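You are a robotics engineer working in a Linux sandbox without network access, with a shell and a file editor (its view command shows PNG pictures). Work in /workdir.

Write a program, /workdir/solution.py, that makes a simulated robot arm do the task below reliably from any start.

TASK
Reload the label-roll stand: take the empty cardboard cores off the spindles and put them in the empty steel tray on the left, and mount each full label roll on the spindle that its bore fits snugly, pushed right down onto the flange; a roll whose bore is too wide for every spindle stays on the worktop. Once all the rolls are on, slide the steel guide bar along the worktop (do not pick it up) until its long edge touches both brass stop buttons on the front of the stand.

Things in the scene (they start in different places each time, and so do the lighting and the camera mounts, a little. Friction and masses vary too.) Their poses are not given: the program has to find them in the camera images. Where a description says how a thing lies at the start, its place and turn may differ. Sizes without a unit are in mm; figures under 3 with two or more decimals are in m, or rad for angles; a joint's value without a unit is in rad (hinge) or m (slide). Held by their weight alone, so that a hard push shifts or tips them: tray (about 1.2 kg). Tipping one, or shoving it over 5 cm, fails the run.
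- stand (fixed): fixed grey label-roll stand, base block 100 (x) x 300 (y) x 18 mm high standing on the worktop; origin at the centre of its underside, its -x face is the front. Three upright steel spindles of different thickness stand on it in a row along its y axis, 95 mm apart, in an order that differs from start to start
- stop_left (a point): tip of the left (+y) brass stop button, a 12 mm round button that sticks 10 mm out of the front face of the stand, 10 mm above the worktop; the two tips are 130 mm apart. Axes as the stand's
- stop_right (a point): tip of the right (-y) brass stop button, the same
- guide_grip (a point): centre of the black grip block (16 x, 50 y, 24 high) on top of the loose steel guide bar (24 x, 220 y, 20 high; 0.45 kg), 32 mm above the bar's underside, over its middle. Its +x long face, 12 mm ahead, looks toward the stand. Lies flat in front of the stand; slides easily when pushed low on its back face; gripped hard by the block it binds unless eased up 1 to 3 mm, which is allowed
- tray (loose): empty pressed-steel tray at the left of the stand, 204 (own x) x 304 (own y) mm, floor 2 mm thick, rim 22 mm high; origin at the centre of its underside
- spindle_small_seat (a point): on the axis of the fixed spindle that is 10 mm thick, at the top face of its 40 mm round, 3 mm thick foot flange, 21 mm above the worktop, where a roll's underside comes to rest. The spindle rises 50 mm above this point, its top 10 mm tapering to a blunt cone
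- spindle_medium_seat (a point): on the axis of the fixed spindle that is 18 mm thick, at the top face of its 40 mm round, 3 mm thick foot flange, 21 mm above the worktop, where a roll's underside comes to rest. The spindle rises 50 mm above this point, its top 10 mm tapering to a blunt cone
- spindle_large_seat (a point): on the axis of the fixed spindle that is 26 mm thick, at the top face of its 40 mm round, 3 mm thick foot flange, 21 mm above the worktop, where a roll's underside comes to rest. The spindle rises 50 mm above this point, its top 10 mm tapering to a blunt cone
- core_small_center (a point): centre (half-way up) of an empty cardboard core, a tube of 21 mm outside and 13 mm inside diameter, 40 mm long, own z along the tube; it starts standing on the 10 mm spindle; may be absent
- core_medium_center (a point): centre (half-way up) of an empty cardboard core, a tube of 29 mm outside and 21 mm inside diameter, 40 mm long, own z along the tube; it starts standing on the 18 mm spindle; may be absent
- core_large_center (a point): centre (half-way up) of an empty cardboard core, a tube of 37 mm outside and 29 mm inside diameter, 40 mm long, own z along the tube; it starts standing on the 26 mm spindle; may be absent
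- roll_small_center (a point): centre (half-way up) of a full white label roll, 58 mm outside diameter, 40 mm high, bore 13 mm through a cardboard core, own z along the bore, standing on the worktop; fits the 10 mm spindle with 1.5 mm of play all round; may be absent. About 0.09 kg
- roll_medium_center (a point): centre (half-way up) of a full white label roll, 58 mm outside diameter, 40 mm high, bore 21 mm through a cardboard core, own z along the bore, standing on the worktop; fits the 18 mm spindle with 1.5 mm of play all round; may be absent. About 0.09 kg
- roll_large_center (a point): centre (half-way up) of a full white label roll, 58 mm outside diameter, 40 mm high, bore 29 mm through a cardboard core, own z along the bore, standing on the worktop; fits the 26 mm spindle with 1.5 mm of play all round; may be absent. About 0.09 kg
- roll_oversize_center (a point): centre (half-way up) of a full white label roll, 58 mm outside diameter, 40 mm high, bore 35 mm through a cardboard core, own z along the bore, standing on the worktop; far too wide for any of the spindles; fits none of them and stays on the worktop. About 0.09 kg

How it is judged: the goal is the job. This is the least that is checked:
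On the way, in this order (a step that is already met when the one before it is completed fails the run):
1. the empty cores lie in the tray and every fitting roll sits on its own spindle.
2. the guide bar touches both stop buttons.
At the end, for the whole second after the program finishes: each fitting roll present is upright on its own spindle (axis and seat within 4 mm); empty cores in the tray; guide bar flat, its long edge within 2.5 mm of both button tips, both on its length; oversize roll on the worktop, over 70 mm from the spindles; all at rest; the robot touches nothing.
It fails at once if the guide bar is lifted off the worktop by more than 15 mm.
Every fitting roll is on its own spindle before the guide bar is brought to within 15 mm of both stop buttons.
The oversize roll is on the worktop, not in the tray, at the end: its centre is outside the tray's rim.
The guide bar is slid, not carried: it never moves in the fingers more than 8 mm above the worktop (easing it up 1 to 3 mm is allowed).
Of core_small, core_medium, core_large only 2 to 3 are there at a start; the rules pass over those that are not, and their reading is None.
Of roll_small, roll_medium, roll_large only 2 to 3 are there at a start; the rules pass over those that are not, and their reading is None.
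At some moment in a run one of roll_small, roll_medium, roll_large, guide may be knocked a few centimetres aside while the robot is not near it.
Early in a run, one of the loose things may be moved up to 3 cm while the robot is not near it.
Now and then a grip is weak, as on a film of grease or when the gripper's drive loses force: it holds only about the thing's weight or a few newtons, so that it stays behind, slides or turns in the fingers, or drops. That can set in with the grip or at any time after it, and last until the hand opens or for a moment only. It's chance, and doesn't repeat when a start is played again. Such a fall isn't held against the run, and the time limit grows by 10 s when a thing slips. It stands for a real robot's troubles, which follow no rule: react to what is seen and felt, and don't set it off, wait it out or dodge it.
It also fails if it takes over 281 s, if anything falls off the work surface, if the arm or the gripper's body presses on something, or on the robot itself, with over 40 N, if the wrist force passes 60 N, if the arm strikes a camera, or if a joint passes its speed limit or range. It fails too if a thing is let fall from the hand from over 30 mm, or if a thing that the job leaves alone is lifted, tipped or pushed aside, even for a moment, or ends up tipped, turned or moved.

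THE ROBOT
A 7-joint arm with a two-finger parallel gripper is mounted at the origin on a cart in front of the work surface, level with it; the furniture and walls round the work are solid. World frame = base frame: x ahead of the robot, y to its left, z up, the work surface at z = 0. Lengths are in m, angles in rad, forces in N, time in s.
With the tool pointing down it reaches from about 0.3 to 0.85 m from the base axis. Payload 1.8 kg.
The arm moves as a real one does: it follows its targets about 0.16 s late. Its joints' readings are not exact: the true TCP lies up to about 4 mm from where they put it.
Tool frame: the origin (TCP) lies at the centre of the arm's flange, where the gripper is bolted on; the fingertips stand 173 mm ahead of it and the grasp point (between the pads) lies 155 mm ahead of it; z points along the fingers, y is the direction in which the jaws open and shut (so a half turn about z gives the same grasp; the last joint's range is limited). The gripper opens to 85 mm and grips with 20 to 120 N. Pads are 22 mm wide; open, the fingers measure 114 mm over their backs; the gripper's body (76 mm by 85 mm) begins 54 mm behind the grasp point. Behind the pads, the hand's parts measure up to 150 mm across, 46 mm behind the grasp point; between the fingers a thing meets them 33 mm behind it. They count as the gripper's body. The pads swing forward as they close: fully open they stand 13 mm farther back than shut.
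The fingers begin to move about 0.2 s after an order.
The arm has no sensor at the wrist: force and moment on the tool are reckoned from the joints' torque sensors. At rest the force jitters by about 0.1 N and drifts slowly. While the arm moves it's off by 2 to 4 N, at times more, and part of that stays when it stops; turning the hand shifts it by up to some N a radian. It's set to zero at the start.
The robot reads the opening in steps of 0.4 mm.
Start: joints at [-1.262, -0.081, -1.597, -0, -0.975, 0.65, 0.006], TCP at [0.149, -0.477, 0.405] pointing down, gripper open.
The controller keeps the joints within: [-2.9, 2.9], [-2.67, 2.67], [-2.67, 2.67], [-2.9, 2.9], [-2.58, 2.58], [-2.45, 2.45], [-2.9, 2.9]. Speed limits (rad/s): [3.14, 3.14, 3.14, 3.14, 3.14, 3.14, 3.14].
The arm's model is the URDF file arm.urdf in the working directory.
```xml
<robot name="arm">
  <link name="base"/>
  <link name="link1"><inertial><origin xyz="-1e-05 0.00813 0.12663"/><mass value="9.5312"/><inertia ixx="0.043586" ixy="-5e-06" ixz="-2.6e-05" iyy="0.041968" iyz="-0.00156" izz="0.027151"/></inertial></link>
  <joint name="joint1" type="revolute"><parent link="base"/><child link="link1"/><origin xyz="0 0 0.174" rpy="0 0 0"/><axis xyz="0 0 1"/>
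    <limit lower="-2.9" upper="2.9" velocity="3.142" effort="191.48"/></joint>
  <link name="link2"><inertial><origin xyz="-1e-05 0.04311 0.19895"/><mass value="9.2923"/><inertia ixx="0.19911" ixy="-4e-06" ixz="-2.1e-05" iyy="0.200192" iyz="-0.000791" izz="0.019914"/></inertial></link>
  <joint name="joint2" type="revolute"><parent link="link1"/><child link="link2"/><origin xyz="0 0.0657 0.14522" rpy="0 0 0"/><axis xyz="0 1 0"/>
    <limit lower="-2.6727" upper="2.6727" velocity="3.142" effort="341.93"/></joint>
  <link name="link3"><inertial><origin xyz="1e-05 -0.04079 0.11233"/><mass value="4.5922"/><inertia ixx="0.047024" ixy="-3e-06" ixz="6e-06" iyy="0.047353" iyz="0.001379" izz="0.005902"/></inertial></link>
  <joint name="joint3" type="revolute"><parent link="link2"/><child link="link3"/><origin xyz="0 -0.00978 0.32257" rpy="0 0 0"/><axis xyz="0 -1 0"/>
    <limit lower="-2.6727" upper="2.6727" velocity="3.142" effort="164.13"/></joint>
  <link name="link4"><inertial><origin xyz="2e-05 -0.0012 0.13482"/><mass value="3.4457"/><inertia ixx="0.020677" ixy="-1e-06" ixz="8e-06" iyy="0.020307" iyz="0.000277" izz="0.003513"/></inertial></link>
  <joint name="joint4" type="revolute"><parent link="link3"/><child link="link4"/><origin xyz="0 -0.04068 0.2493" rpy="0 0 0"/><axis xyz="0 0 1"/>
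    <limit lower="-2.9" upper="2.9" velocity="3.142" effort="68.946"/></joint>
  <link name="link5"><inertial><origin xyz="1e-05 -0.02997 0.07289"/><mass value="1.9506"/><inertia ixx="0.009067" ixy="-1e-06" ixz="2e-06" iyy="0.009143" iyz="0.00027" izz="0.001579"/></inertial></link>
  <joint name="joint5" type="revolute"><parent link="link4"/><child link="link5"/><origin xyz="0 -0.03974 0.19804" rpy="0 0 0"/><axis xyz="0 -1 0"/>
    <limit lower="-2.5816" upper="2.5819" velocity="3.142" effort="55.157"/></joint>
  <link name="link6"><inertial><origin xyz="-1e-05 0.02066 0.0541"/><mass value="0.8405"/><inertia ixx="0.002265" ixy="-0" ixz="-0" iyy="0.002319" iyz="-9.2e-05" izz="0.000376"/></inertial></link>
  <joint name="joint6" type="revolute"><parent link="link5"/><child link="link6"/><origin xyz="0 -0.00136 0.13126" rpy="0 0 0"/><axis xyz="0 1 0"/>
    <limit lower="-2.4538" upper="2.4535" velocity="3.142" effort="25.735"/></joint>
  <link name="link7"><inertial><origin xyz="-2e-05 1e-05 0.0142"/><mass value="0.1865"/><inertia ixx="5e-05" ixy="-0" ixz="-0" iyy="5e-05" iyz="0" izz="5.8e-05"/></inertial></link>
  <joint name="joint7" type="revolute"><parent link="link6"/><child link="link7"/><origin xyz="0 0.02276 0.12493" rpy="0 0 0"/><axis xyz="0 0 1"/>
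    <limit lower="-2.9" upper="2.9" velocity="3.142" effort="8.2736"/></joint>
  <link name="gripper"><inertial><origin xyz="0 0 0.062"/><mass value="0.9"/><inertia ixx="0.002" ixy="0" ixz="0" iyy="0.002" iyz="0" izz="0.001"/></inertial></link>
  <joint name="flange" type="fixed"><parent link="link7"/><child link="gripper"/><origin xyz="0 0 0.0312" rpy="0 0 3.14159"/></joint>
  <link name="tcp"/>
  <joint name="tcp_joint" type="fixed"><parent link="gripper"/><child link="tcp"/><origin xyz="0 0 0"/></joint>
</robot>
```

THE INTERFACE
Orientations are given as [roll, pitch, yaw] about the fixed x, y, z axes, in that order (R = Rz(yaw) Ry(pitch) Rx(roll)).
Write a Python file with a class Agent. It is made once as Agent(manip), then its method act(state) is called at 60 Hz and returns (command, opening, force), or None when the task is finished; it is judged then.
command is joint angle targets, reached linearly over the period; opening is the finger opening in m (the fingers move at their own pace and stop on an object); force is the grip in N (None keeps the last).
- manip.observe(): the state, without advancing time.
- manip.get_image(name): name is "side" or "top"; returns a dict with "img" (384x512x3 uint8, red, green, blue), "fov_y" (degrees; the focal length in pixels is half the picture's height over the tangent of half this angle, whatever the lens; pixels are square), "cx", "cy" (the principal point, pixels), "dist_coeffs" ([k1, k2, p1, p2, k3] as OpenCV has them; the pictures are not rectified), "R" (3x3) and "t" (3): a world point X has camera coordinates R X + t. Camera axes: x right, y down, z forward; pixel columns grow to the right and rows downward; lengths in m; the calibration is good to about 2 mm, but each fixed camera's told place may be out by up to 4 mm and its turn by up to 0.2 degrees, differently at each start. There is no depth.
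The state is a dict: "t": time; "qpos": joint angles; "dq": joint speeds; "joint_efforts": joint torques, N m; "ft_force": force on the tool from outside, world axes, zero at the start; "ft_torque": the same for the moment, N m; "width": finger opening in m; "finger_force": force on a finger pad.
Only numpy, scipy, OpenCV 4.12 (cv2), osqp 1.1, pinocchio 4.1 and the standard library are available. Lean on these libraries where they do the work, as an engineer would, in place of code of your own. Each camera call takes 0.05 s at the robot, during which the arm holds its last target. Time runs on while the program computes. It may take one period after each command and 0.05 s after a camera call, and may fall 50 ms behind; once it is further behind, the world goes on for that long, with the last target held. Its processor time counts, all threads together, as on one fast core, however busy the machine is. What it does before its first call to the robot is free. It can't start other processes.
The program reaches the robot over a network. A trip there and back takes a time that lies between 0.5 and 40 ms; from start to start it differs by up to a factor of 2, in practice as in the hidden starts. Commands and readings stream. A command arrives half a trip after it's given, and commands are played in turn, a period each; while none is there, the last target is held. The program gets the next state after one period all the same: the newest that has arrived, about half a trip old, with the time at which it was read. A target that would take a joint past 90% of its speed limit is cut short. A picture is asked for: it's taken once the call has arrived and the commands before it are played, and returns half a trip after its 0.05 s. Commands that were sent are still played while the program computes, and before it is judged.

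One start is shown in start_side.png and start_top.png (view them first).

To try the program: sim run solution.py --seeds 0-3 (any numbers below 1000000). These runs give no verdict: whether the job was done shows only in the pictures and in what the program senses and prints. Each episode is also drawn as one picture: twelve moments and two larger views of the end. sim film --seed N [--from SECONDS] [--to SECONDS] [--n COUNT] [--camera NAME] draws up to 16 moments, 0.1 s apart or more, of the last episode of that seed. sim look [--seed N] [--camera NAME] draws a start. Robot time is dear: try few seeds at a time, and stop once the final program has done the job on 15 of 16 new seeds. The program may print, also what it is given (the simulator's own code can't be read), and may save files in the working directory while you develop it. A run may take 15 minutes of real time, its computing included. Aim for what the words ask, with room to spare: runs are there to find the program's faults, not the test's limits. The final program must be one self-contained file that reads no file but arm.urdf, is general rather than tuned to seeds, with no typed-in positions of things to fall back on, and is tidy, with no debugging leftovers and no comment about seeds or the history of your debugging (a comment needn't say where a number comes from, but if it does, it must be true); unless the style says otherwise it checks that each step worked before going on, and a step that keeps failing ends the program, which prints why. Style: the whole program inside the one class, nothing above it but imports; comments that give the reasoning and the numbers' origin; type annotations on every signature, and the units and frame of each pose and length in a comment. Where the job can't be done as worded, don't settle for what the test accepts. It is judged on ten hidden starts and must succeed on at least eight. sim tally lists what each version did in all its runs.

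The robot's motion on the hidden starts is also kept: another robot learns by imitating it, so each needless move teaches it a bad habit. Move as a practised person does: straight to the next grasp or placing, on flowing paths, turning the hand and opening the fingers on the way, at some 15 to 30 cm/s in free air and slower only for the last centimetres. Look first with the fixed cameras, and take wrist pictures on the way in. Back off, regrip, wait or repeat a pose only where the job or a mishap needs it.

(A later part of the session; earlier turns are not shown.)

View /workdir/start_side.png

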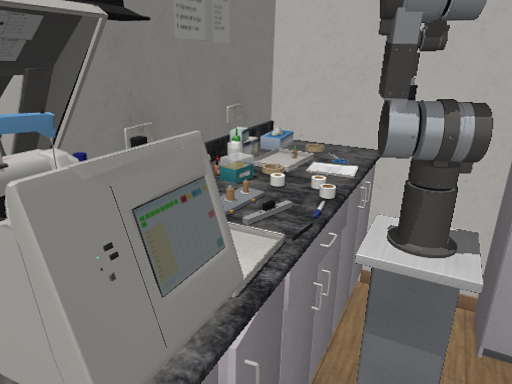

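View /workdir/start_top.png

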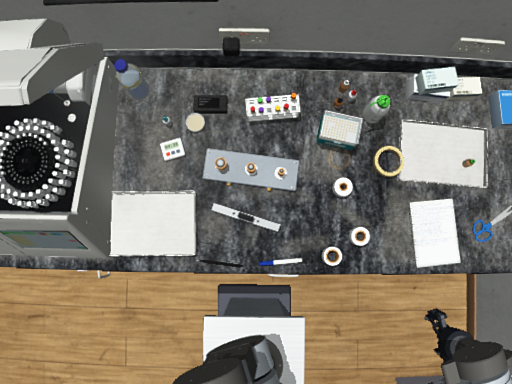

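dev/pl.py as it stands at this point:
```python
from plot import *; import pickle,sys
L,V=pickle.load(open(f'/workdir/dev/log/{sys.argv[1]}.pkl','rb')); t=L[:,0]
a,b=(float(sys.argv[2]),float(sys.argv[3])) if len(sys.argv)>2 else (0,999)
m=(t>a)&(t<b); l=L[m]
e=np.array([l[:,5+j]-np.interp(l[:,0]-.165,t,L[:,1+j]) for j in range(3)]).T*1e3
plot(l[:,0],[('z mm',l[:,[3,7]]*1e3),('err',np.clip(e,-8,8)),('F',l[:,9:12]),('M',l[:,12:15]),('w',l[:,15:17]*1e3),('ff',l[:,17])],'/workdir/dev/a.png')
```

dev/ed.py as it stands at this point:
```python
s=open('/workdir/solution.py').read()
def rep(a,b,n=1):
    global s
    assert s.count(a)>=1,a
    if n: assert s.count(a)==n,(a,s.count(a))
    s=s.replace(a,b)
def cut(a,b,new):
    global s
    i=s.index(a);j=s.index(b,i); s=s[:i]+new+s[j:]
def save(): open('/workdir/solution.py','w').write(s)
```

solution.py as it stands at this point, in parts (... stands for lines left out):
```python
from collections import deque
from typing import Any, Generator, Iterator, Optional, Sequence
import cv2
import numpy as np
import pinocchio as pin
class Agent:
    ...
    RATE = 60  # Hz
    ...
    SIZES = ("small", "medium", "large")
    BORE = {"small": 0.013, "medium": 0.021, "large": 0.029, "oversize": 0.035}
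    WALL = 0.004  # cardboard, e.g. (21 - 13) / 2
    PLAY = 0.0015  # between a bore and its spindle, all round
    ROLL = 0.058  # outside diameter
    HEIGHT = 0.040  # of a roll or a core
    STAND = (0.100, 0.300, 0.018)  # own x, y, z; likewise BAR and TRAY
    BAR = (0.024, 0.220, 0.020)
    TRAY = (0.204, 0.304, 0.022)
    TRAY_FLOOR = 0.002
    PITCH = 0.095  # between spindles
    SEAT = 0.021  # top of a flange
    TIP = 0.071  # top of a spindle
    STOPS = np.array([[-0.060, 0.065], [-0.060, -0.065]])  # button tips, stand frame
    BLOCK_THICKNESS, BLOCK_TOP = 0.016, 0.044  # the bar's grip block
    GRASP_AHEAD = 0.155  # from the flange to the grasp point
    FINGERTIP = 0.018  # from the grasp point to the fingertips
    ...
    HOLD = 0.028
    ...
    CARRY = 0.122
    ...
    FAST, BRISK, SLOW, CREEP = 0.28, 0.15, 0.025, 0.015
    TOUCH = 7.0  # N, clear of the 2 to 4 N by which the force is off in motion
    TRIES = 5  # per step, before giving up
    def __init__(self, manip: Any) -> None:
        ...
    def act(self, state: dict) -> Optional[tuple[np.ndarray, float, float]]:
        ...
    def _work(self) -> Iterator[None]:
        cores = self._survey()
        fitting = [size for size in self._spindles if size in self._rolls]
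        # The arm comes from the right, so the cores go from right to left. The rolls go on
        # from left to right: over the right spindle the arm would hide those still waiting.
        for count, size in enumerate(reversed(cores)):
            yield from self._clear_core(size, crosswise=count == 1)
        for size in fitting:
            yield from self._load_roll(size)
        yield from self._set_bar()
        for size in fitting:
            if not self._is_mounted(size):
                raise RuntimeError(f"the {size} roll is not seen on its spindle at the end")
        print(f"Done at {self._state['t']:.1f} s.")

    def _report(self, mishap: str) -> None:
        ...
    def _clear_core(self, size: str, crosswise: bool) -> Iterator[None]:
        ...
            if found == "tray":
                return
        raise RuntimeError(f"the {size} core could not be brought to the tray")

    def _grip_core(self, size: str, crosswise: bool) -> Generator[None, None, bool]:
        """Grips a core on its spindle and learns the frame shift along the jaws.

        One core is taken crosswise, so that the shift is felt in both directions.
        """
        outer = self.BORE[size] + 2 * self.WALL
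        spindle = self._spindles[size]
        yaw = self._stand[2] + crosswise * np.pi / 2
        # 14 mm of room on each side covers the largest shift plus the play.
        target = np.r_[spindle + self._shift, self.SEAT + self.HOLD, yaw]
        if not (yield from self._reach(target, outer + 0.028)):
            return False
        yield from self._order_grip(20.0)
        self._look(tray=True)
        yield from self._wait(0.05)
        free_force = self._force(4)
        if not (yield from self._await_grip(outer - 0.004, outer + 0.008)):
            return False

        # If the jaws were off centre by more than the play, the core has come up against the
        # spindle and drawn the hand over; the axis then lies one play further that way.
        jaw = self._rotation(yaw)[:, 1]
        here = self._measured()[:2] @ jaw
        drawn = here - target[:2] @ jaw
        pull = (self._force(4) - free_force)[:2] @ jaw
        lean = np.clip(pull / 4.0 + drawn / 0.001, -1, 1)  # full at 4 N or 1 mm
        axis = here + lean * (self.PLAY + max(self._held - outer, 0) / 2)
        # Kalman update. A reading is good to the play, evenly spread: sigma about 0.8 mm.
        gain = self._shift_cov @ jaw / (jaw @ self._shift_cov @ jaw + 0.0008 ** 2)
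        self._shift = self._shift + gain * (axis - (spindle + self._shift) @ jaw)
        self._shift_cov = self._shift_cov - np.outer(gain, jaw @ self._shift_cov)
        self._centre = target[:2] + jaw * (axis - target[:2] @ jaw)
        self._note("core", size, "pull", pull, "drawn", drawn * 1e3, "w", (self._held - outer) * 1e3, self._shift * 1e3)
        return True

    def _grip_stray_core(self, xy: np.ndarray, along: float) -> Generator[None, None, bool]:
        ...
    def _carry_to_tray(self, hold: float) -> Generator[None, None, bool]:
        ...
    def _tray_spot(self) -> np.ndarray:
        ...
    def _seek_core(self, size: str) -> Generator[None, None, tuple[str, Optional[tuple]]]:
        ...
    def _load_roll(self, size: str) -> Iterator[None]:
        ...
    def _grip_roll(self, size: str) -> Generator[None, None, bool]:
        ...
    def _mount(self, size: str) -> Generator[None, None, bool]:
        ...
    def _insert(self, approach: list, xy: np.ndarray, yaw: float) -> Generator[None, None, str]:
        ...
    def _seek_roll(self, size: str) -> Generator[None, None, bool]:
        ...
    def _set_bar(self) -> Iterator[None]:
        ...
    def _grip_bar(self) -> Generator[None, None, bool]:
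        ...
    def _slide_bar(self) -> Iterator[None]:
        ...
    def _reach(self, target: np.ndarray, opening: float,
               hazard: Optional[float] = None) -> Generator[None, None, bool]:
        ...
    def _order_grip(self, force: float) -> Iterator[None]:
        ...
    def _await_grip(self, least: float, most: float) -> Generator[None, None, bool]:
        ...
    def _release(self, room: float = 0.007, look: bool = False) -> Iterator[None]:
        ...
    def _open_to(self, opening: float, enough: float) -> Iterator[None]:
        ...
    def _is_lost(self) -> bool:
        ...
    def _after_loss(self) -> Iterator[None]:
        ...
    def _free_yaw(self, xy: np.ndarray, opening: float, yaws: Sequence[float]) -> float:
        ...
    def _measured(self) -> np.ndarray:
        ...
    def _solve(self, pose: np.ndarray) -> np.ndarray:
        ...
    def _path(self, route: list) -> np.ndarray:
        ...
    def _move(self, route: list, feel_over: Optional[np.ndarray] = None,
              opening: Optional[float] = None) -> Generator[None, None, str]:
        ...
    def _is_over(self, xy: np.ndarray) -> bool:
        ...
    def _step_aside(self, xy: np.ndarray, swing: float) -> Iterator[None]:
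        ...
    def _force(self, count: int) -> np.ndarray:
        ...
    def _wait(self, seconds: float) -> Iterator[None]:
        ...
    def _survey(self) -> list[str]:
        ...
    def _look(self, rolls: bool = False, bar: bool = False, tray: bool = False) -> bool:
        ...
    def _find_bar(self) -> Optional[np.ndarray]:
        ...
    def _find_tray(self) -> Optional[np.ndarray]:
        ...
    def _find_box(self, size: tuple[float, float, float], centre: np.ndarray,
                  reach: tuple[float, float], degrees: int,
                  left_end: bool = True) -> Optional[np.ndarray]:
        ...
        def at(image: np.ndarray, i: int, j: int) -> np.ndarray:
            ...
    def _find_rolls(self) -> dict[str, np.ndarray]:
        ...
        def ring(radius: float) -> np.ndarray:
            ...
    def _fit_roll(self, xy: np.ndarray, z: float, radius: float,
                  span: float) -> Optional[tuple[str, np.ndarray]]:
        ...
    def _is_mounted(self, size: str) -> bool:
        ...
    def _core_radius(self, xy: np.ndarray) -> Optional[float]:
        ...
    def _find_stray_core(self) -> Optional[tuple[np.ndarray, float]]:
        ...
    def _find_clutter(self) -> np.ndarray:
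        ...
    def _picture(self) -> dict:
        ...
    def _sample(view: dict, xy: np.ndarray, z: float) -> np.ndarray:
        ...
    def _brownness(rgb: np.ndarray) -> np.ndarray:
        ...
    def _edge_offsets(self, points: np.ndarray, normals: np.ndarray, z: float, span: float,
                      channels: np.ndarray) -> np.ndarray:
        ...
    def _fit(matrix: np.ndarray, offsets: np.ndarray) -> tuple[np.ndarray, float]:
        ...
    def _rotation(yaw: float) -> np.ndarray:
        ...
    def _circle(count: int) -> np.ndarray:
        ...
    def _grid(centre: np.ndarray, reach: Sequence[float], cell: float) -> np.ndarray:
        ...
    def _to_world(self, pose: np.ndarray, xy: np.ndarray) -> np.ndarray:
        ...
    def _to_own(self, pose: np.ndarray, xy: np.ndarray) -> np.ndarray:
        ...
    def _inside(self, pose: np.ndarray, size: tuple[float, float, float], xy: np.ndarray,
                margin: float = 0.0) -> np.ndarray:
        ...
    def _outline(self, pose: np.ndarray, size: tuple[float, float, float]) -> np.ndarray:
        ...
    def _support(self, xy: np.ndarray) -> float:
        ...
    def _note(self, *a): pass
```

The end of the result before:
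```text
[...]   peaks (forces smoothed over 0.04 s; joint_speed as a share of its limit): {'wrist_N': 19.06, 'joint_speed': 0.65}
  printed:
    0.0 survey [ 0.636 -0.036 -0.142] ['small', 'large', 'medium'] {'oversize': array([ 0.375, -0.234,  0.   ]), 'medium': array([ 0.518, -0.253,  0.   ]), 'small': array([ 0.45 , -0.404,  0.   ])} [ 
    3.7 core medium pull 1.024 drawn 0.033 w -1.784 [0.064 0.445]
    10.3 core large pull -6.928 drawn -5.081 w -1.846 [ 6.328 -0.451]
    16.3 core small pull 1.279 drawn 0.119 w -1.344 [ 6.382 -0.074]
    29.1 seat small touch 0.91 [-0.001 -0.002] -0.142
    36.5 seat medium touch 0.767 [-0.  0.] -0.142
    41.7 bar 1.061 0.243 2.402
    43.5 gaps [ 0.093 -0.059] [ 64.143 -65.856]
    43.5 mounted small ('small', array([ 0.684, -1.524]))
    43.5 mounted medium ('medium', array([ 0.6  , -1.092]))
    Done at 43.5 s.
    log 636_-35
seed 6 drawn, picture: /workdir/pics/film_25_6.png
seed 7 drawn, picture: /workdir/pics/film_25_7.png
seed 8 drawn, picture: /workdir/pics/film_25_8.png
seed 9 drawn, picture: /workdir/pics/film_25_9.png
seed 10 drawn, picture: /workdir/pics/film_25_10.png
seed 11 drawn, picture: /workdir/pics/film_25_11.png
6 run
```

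```bash
cd /workdir/dev; python3 pl.py 648_24 2.5 9
python3 - <<'E'
from ed import *
rep("crosswise=count == 1","crosswise=count == 0")
rep("yaw = self._stand[2] + crosswise * np.pi / 2","yaw = self._stand[2] - crosswise * np.pi / 2")
rep("One core is taken crosswise, so that the shift is felt in both directions.","The first core is taken crosswise, which is about how the hand starts out, so that\n        the shift is felt in both directions.")
save()
E
cat > fault.py <<'E'

_Logged = Agent
class Agent(_Logged):
    """Dev only: lets go of a core and a roll in mid-carry, and grips one roll off centre."""
    def __init__(s,m):
        super().__init__(m); s.drop=0; s.done=set(); s.nroll=0
    def _grip_roll(s,size):
        s.nroll+=1
        if s.nroll==3: s._rolls[size]=s._rolls[size]+[0.007,0,0]
        return (yield from super()._grip_roll(size))
    def act(s,st):
        r=super().act(st)
        if r is None: return r
        rng=np.random.default_rng(int(s._stand[0]*1e3)); a,b=rng.uniform(.1,.8,2)
        if s._held and s._pose[2]>0.105:
            k='roll' if s._held>.05 else 'core'
            if k not in s.done:
                if k=='core' and s._pose[1]>-0.08+a*0.3 or k=='roll' and s._pose[1]>-0.3+b*0.35:
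                    s.done.add(k); s.drop=4; s.w=s._held+0.003; print('DROP',k,st['t'],s._pose)
        if s.drop: s.drop-=1; return r[0],s.w,r[2]
        return r
E
cat > gof.sh <<'E'
cd /workdir; cat solution.py dev/wrap.py dev/${2:-fault}.py > dev/try.py; sim run dev/try.py --seeds $1
E
sh gof.sh 12-15 | cut -c1-200
```

View /workdir/dev/a.png

```text
seed 12: ran (66.81 s)
  peaks (forces smoothed over 0.04 s; joint_speed as a share of its limit): {'wrist_N': 14.02, 'joint_speed': 0.58}
  printed:
    0.0 survey [ 0.614  0.035 -0.099] ['medium', 'large', 'small'] {'small': array([ 0.464, -0.179,  0.   ]), 'oversize': array([ 0.517, -0.373,  0.   ]), 'large': array([ 0.579, -0.262,  0.   ]), 'me
    3.8 core small pull 2.308 drawn 0.449 w -1.344 [ 1.865 -0.185]
    DROP core 5.4 [ 0.538  0.126  0.119 -0.659]
    6.4 s: the small core slipped out of the fingers.
    17.8 core large pull -0.407 drawn -0.148 w -1.846 [ 1.815 -0.686]
    23.4 core medium pull -0.083 drawn 0.144 w -1.784 [ 1.831 -0.525]
    DROP roll 33.4083 [ 0.567 -0.068  0.125  0.076]
    34.6 s: the medium roll slipped out of the fingers.
    36.2 mounted medium None
    42.7 seat medium touch 0.898 [-0.  0.] 0.701
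    50.8 seat large touch 0.695 [ 1.576 -1.214] -0.099
    58.1 seat small touch 1.029 [0. 0.] -0.099
    63.5 bar -0.063 0.501 0.13
    65.3 gaps [0.015 0.029] [ 64.424 -65.576]
    65.3 mounted medium ('medium', array([ 1.004, -0.297]))
    65.3 mounted large ('large', array([-1.175,  0.395]))
    65.3 mounted small ('small', array([0.511, 0.408]))
    Done at 65.3 s.
    log 613_34
seed 13: ran (31.45 s)
  peaks (forces smoothed over 0.04 s; joint_speed as a share of its limit): {'wrist_N': 5.97, 'joint_speed': 0.37}
  printed:
    0.0 survey [ 0.626  0.048 -0.072] ['large', 'medium'] {'small': array([ 0.509, -0.344,  0.   ]), 'large': array([ 0.538, -0.193,  0.   ]), 'oversize': array([ 0.343, -0.303,  0.   ]), 'medium': ar
    4.1 core medium pull -1.005 drawn 0.358 w -1.406 [ 0.498 -0.036]
    DROP core 4.8 [ 0.626  0.048  0.106 -1.643]
    5.8 s: the medium core slipped out of the fingers.
    10.5 core medium pull -1.578 drawn 0.15 w -0.272 [ 0.392 -0.028]
    16.5 core large pull 1.127 drawn 0.2 w -1.846 [0.456 0.856]
    DROP roll 24.8667 [ 0.558 -0.123  0.123 -0.072]
    26.1 s: the large roll slipped out of the fingers.
    27.8 mounted large None
    30.0 mounted large None
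    Gave up at 30.0 s: the large roll is not seen standing anywhere.
    log 625_47
seed 14: ran (77.93 s, 0.06 s of it while the program computed)
  peaks (forces smoothed over 0.04 s; joint_speed as a share of its limit): {'wrist_N': 14.46, 'joint_speed': 0.45}
  printed:
    0.0 survey [0.623 0.01  0.111] ['medium', 'small', 'large'] {'large': array([ 0.488, -0.237,  0.   ]), 'small': array([ 0.516, -0.373,  0.   ]), 'medium': array([ 0.578, -0.285,  0.   ]), 'oversiz
    3.8 core large pull 1.001 drawn 1.329 w -1.846 [2.704 0.303]
    DROP core 5.0917 [ 0.589 -0.009  0.125 -1.181]
    6.2 s: the large core slipped out of the fingers.
    12.3 s: the large core slipped out of the fingers.
    25.0 core small pull -5.586 drawn -2.915 w -1.344 [ 3.176 -3.917]
    31.4 core medium pull -0.881 drawn 0.031 w -1.406 [ 3.19 -4.04]
    DROP roll 40.4167 [ 0.585 -0.25   0.122  0.111]
    41.6 s: the medium roll slipped out of the fingers.
    43.5 mounted medium None
    51.1 seat medium touch 0.609 [ 0. -0.] 0.81
    59.9 seat small touch 0.661 [ 2.63  -0.104] 0.111
    67.3 seat large touch 0.972 [-0.  0.] 0.111
    73.2 bar 1.099 0.628 -0.258
    76.5 gaps [-0.349  0.02 ] [ 66.154 -63.845]
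    76.5 mounted medium ('medium', array([ 0.254, -0.647]))
    76.5 mounted small ('small', array([-1.489, -0.576]))
    76.5 mounted large ('large', array([ 0.147, -0.328]))
    Done at 76.5 s.
    log 622_9
seed 15: ran (33.63 s)
  peaks (forces smoothed over 0.04 s; joint_speed as a share of its limit): {'wrist_N': 6.55, 'joint_speed': 0.53}
  printed:
    0.0 survey [ 0.692 -0.002 -0.135] ['small', 'medium'] {'small': array([ 0.371, -0.258,  0.   ]), 'medium': array([ 0.349, -0.355,  0.   ]), 'oversize': array([ 0.423, -0.437,  0.   ]), 'large': ar
    3.9 core medium pull 1.434 drawn 1.218 w -1.784 [ 2.59  -0.352]
    DROP core 5.7167 [ 0.566  0.122  0.118 -0.634]
    6.7 s: the medium core slipped out of the fingers.
    18.6 core small pull -0.159 drawn -0.307 w -1.344 [ 2.483 -1.14 ]
    DROP roll 26.7417 [ 0.59  -0.153  0.122 -0.135]
    28.0 s: the large roll slipped out of the fingers.
    29.9 mounted large None
    32.2 mounted large None
    Gave up at 32.2 s: the large roll is not seen standing anywhere.
    log 691_-2
seed 12 drawn, picture: /workdir/pics/film_29_12.png
seed 13 drawn, picture: /workdir/pics/film_29_13.png
seed 14 drawn, picture: /workdir/pics/film_29_14.png
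seed 15 drawn, picture: /workdir/pics/film_29_15.png
4 run
```

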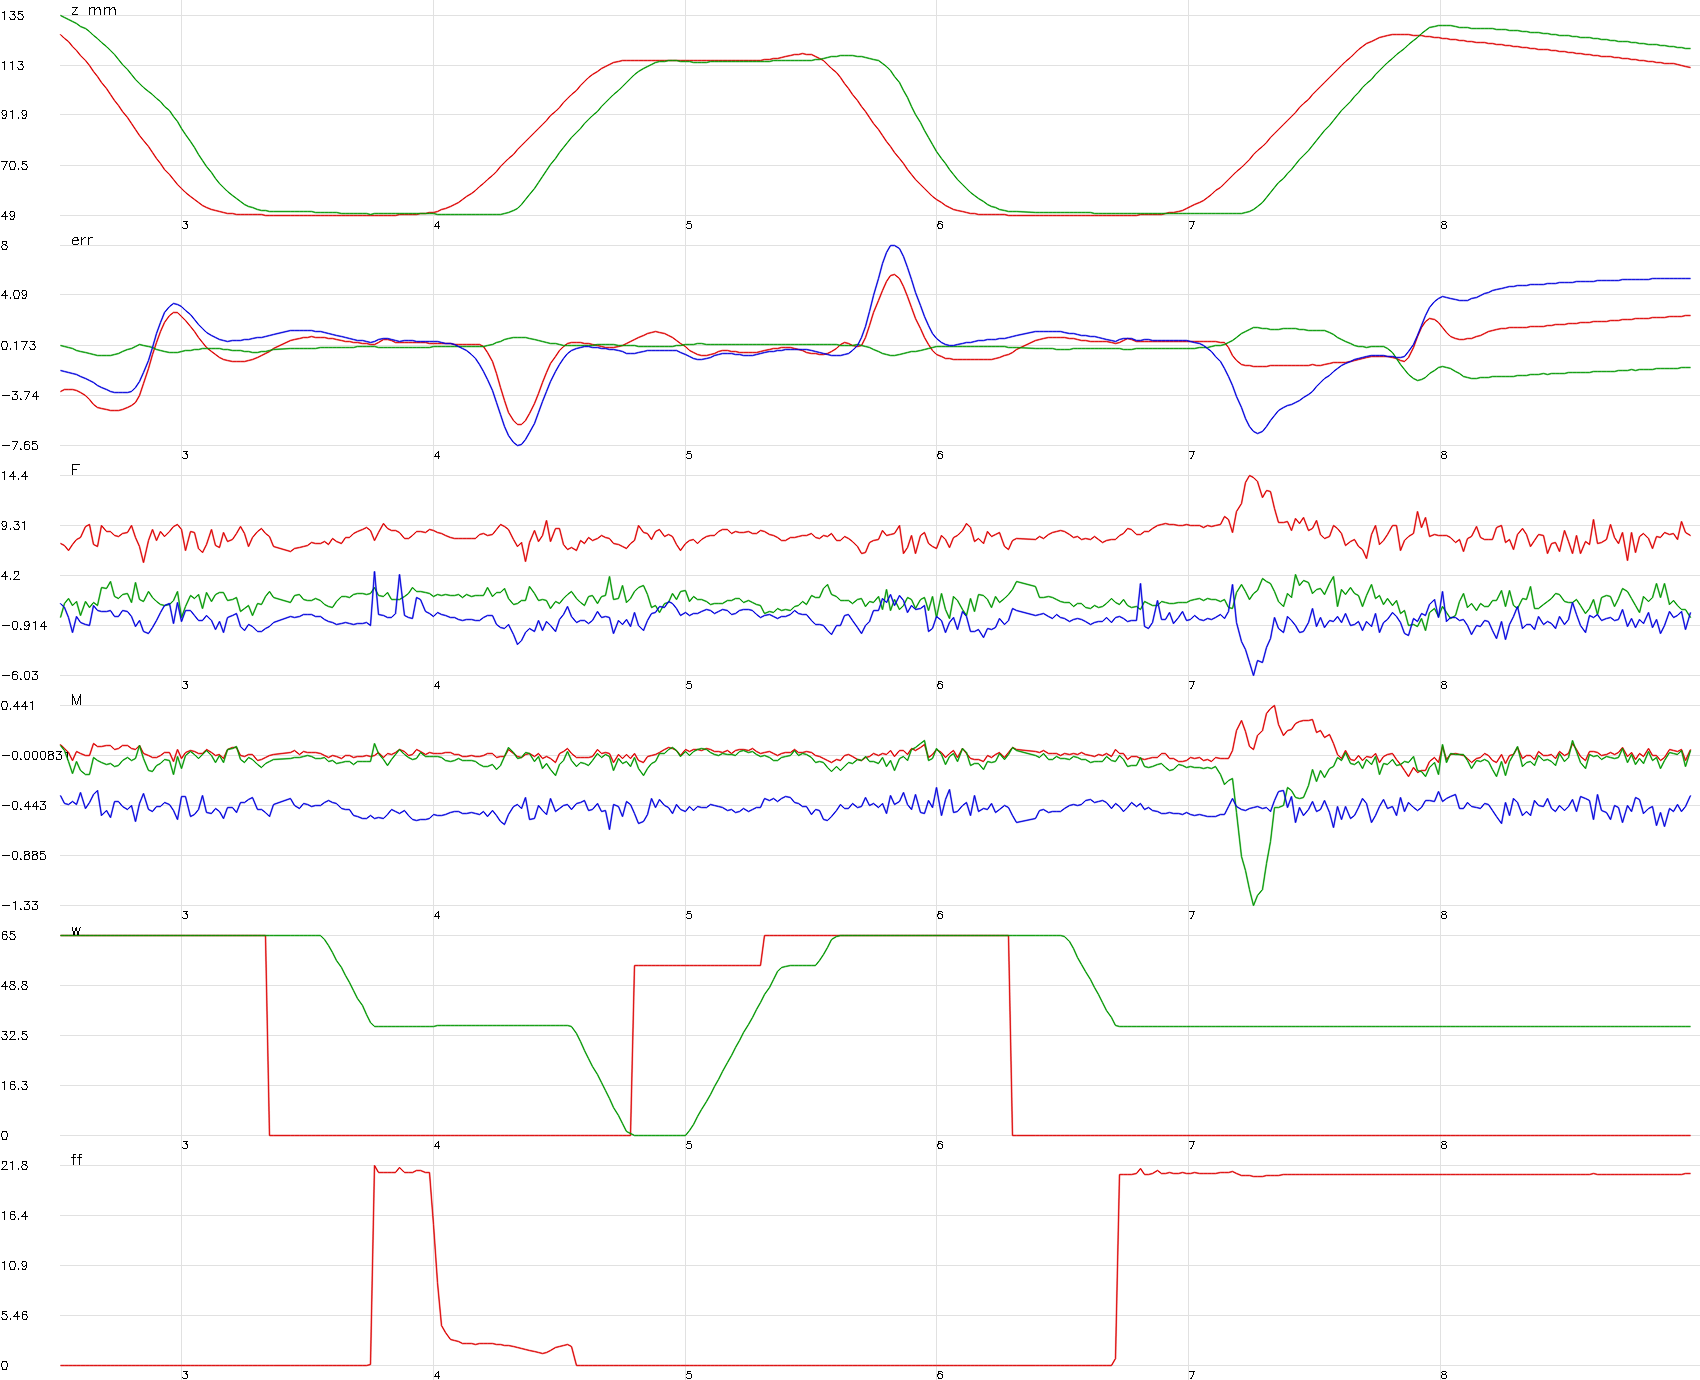

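```bash
cd /workdir/dev; cat > sh.py <<'E'
import pickle,sys,cv2,numpy as np
ims=[]
for a in sys.argv[1:]:
    f,*ts=a.split(':'); L,V=pickle.load(open(f'/workdir/dev/log/{f}.pkl','rb'))
    for t in ts:
        if t=='s': im=V[-1][1]['img'][120:300,130:400]; tt=0
        else: tt,v=min(V[:-1],key=lambda x:abs(x[0]-float(t))); im=v['img'][105:285,130:400]
        im=cv2.resize(im[...,::-1],None,fx=2.5,fy=2.5,interpolation=cv2.INTER_CUBIC); cv2.putText(im,f'{f} {tt:.1f}',(5,20),0,.7,(0,255,0),2); ims.append(im)
while len(ims)%3: ims.append(ims[0]*0)
cv2.imwrite('/workdir/dev/a.png',np.vstack([np.hstack(ims[i:i+3]) for i in range(0,len(ims),3)]))
E
python3 sh.py 625_47:27.8:30:s 691_-2:29.9:32.2:s 622_9:8.5:14.5:73.5 613_34:9:36.2 691_-2:9.5
```

View /workdir/dev/a.png

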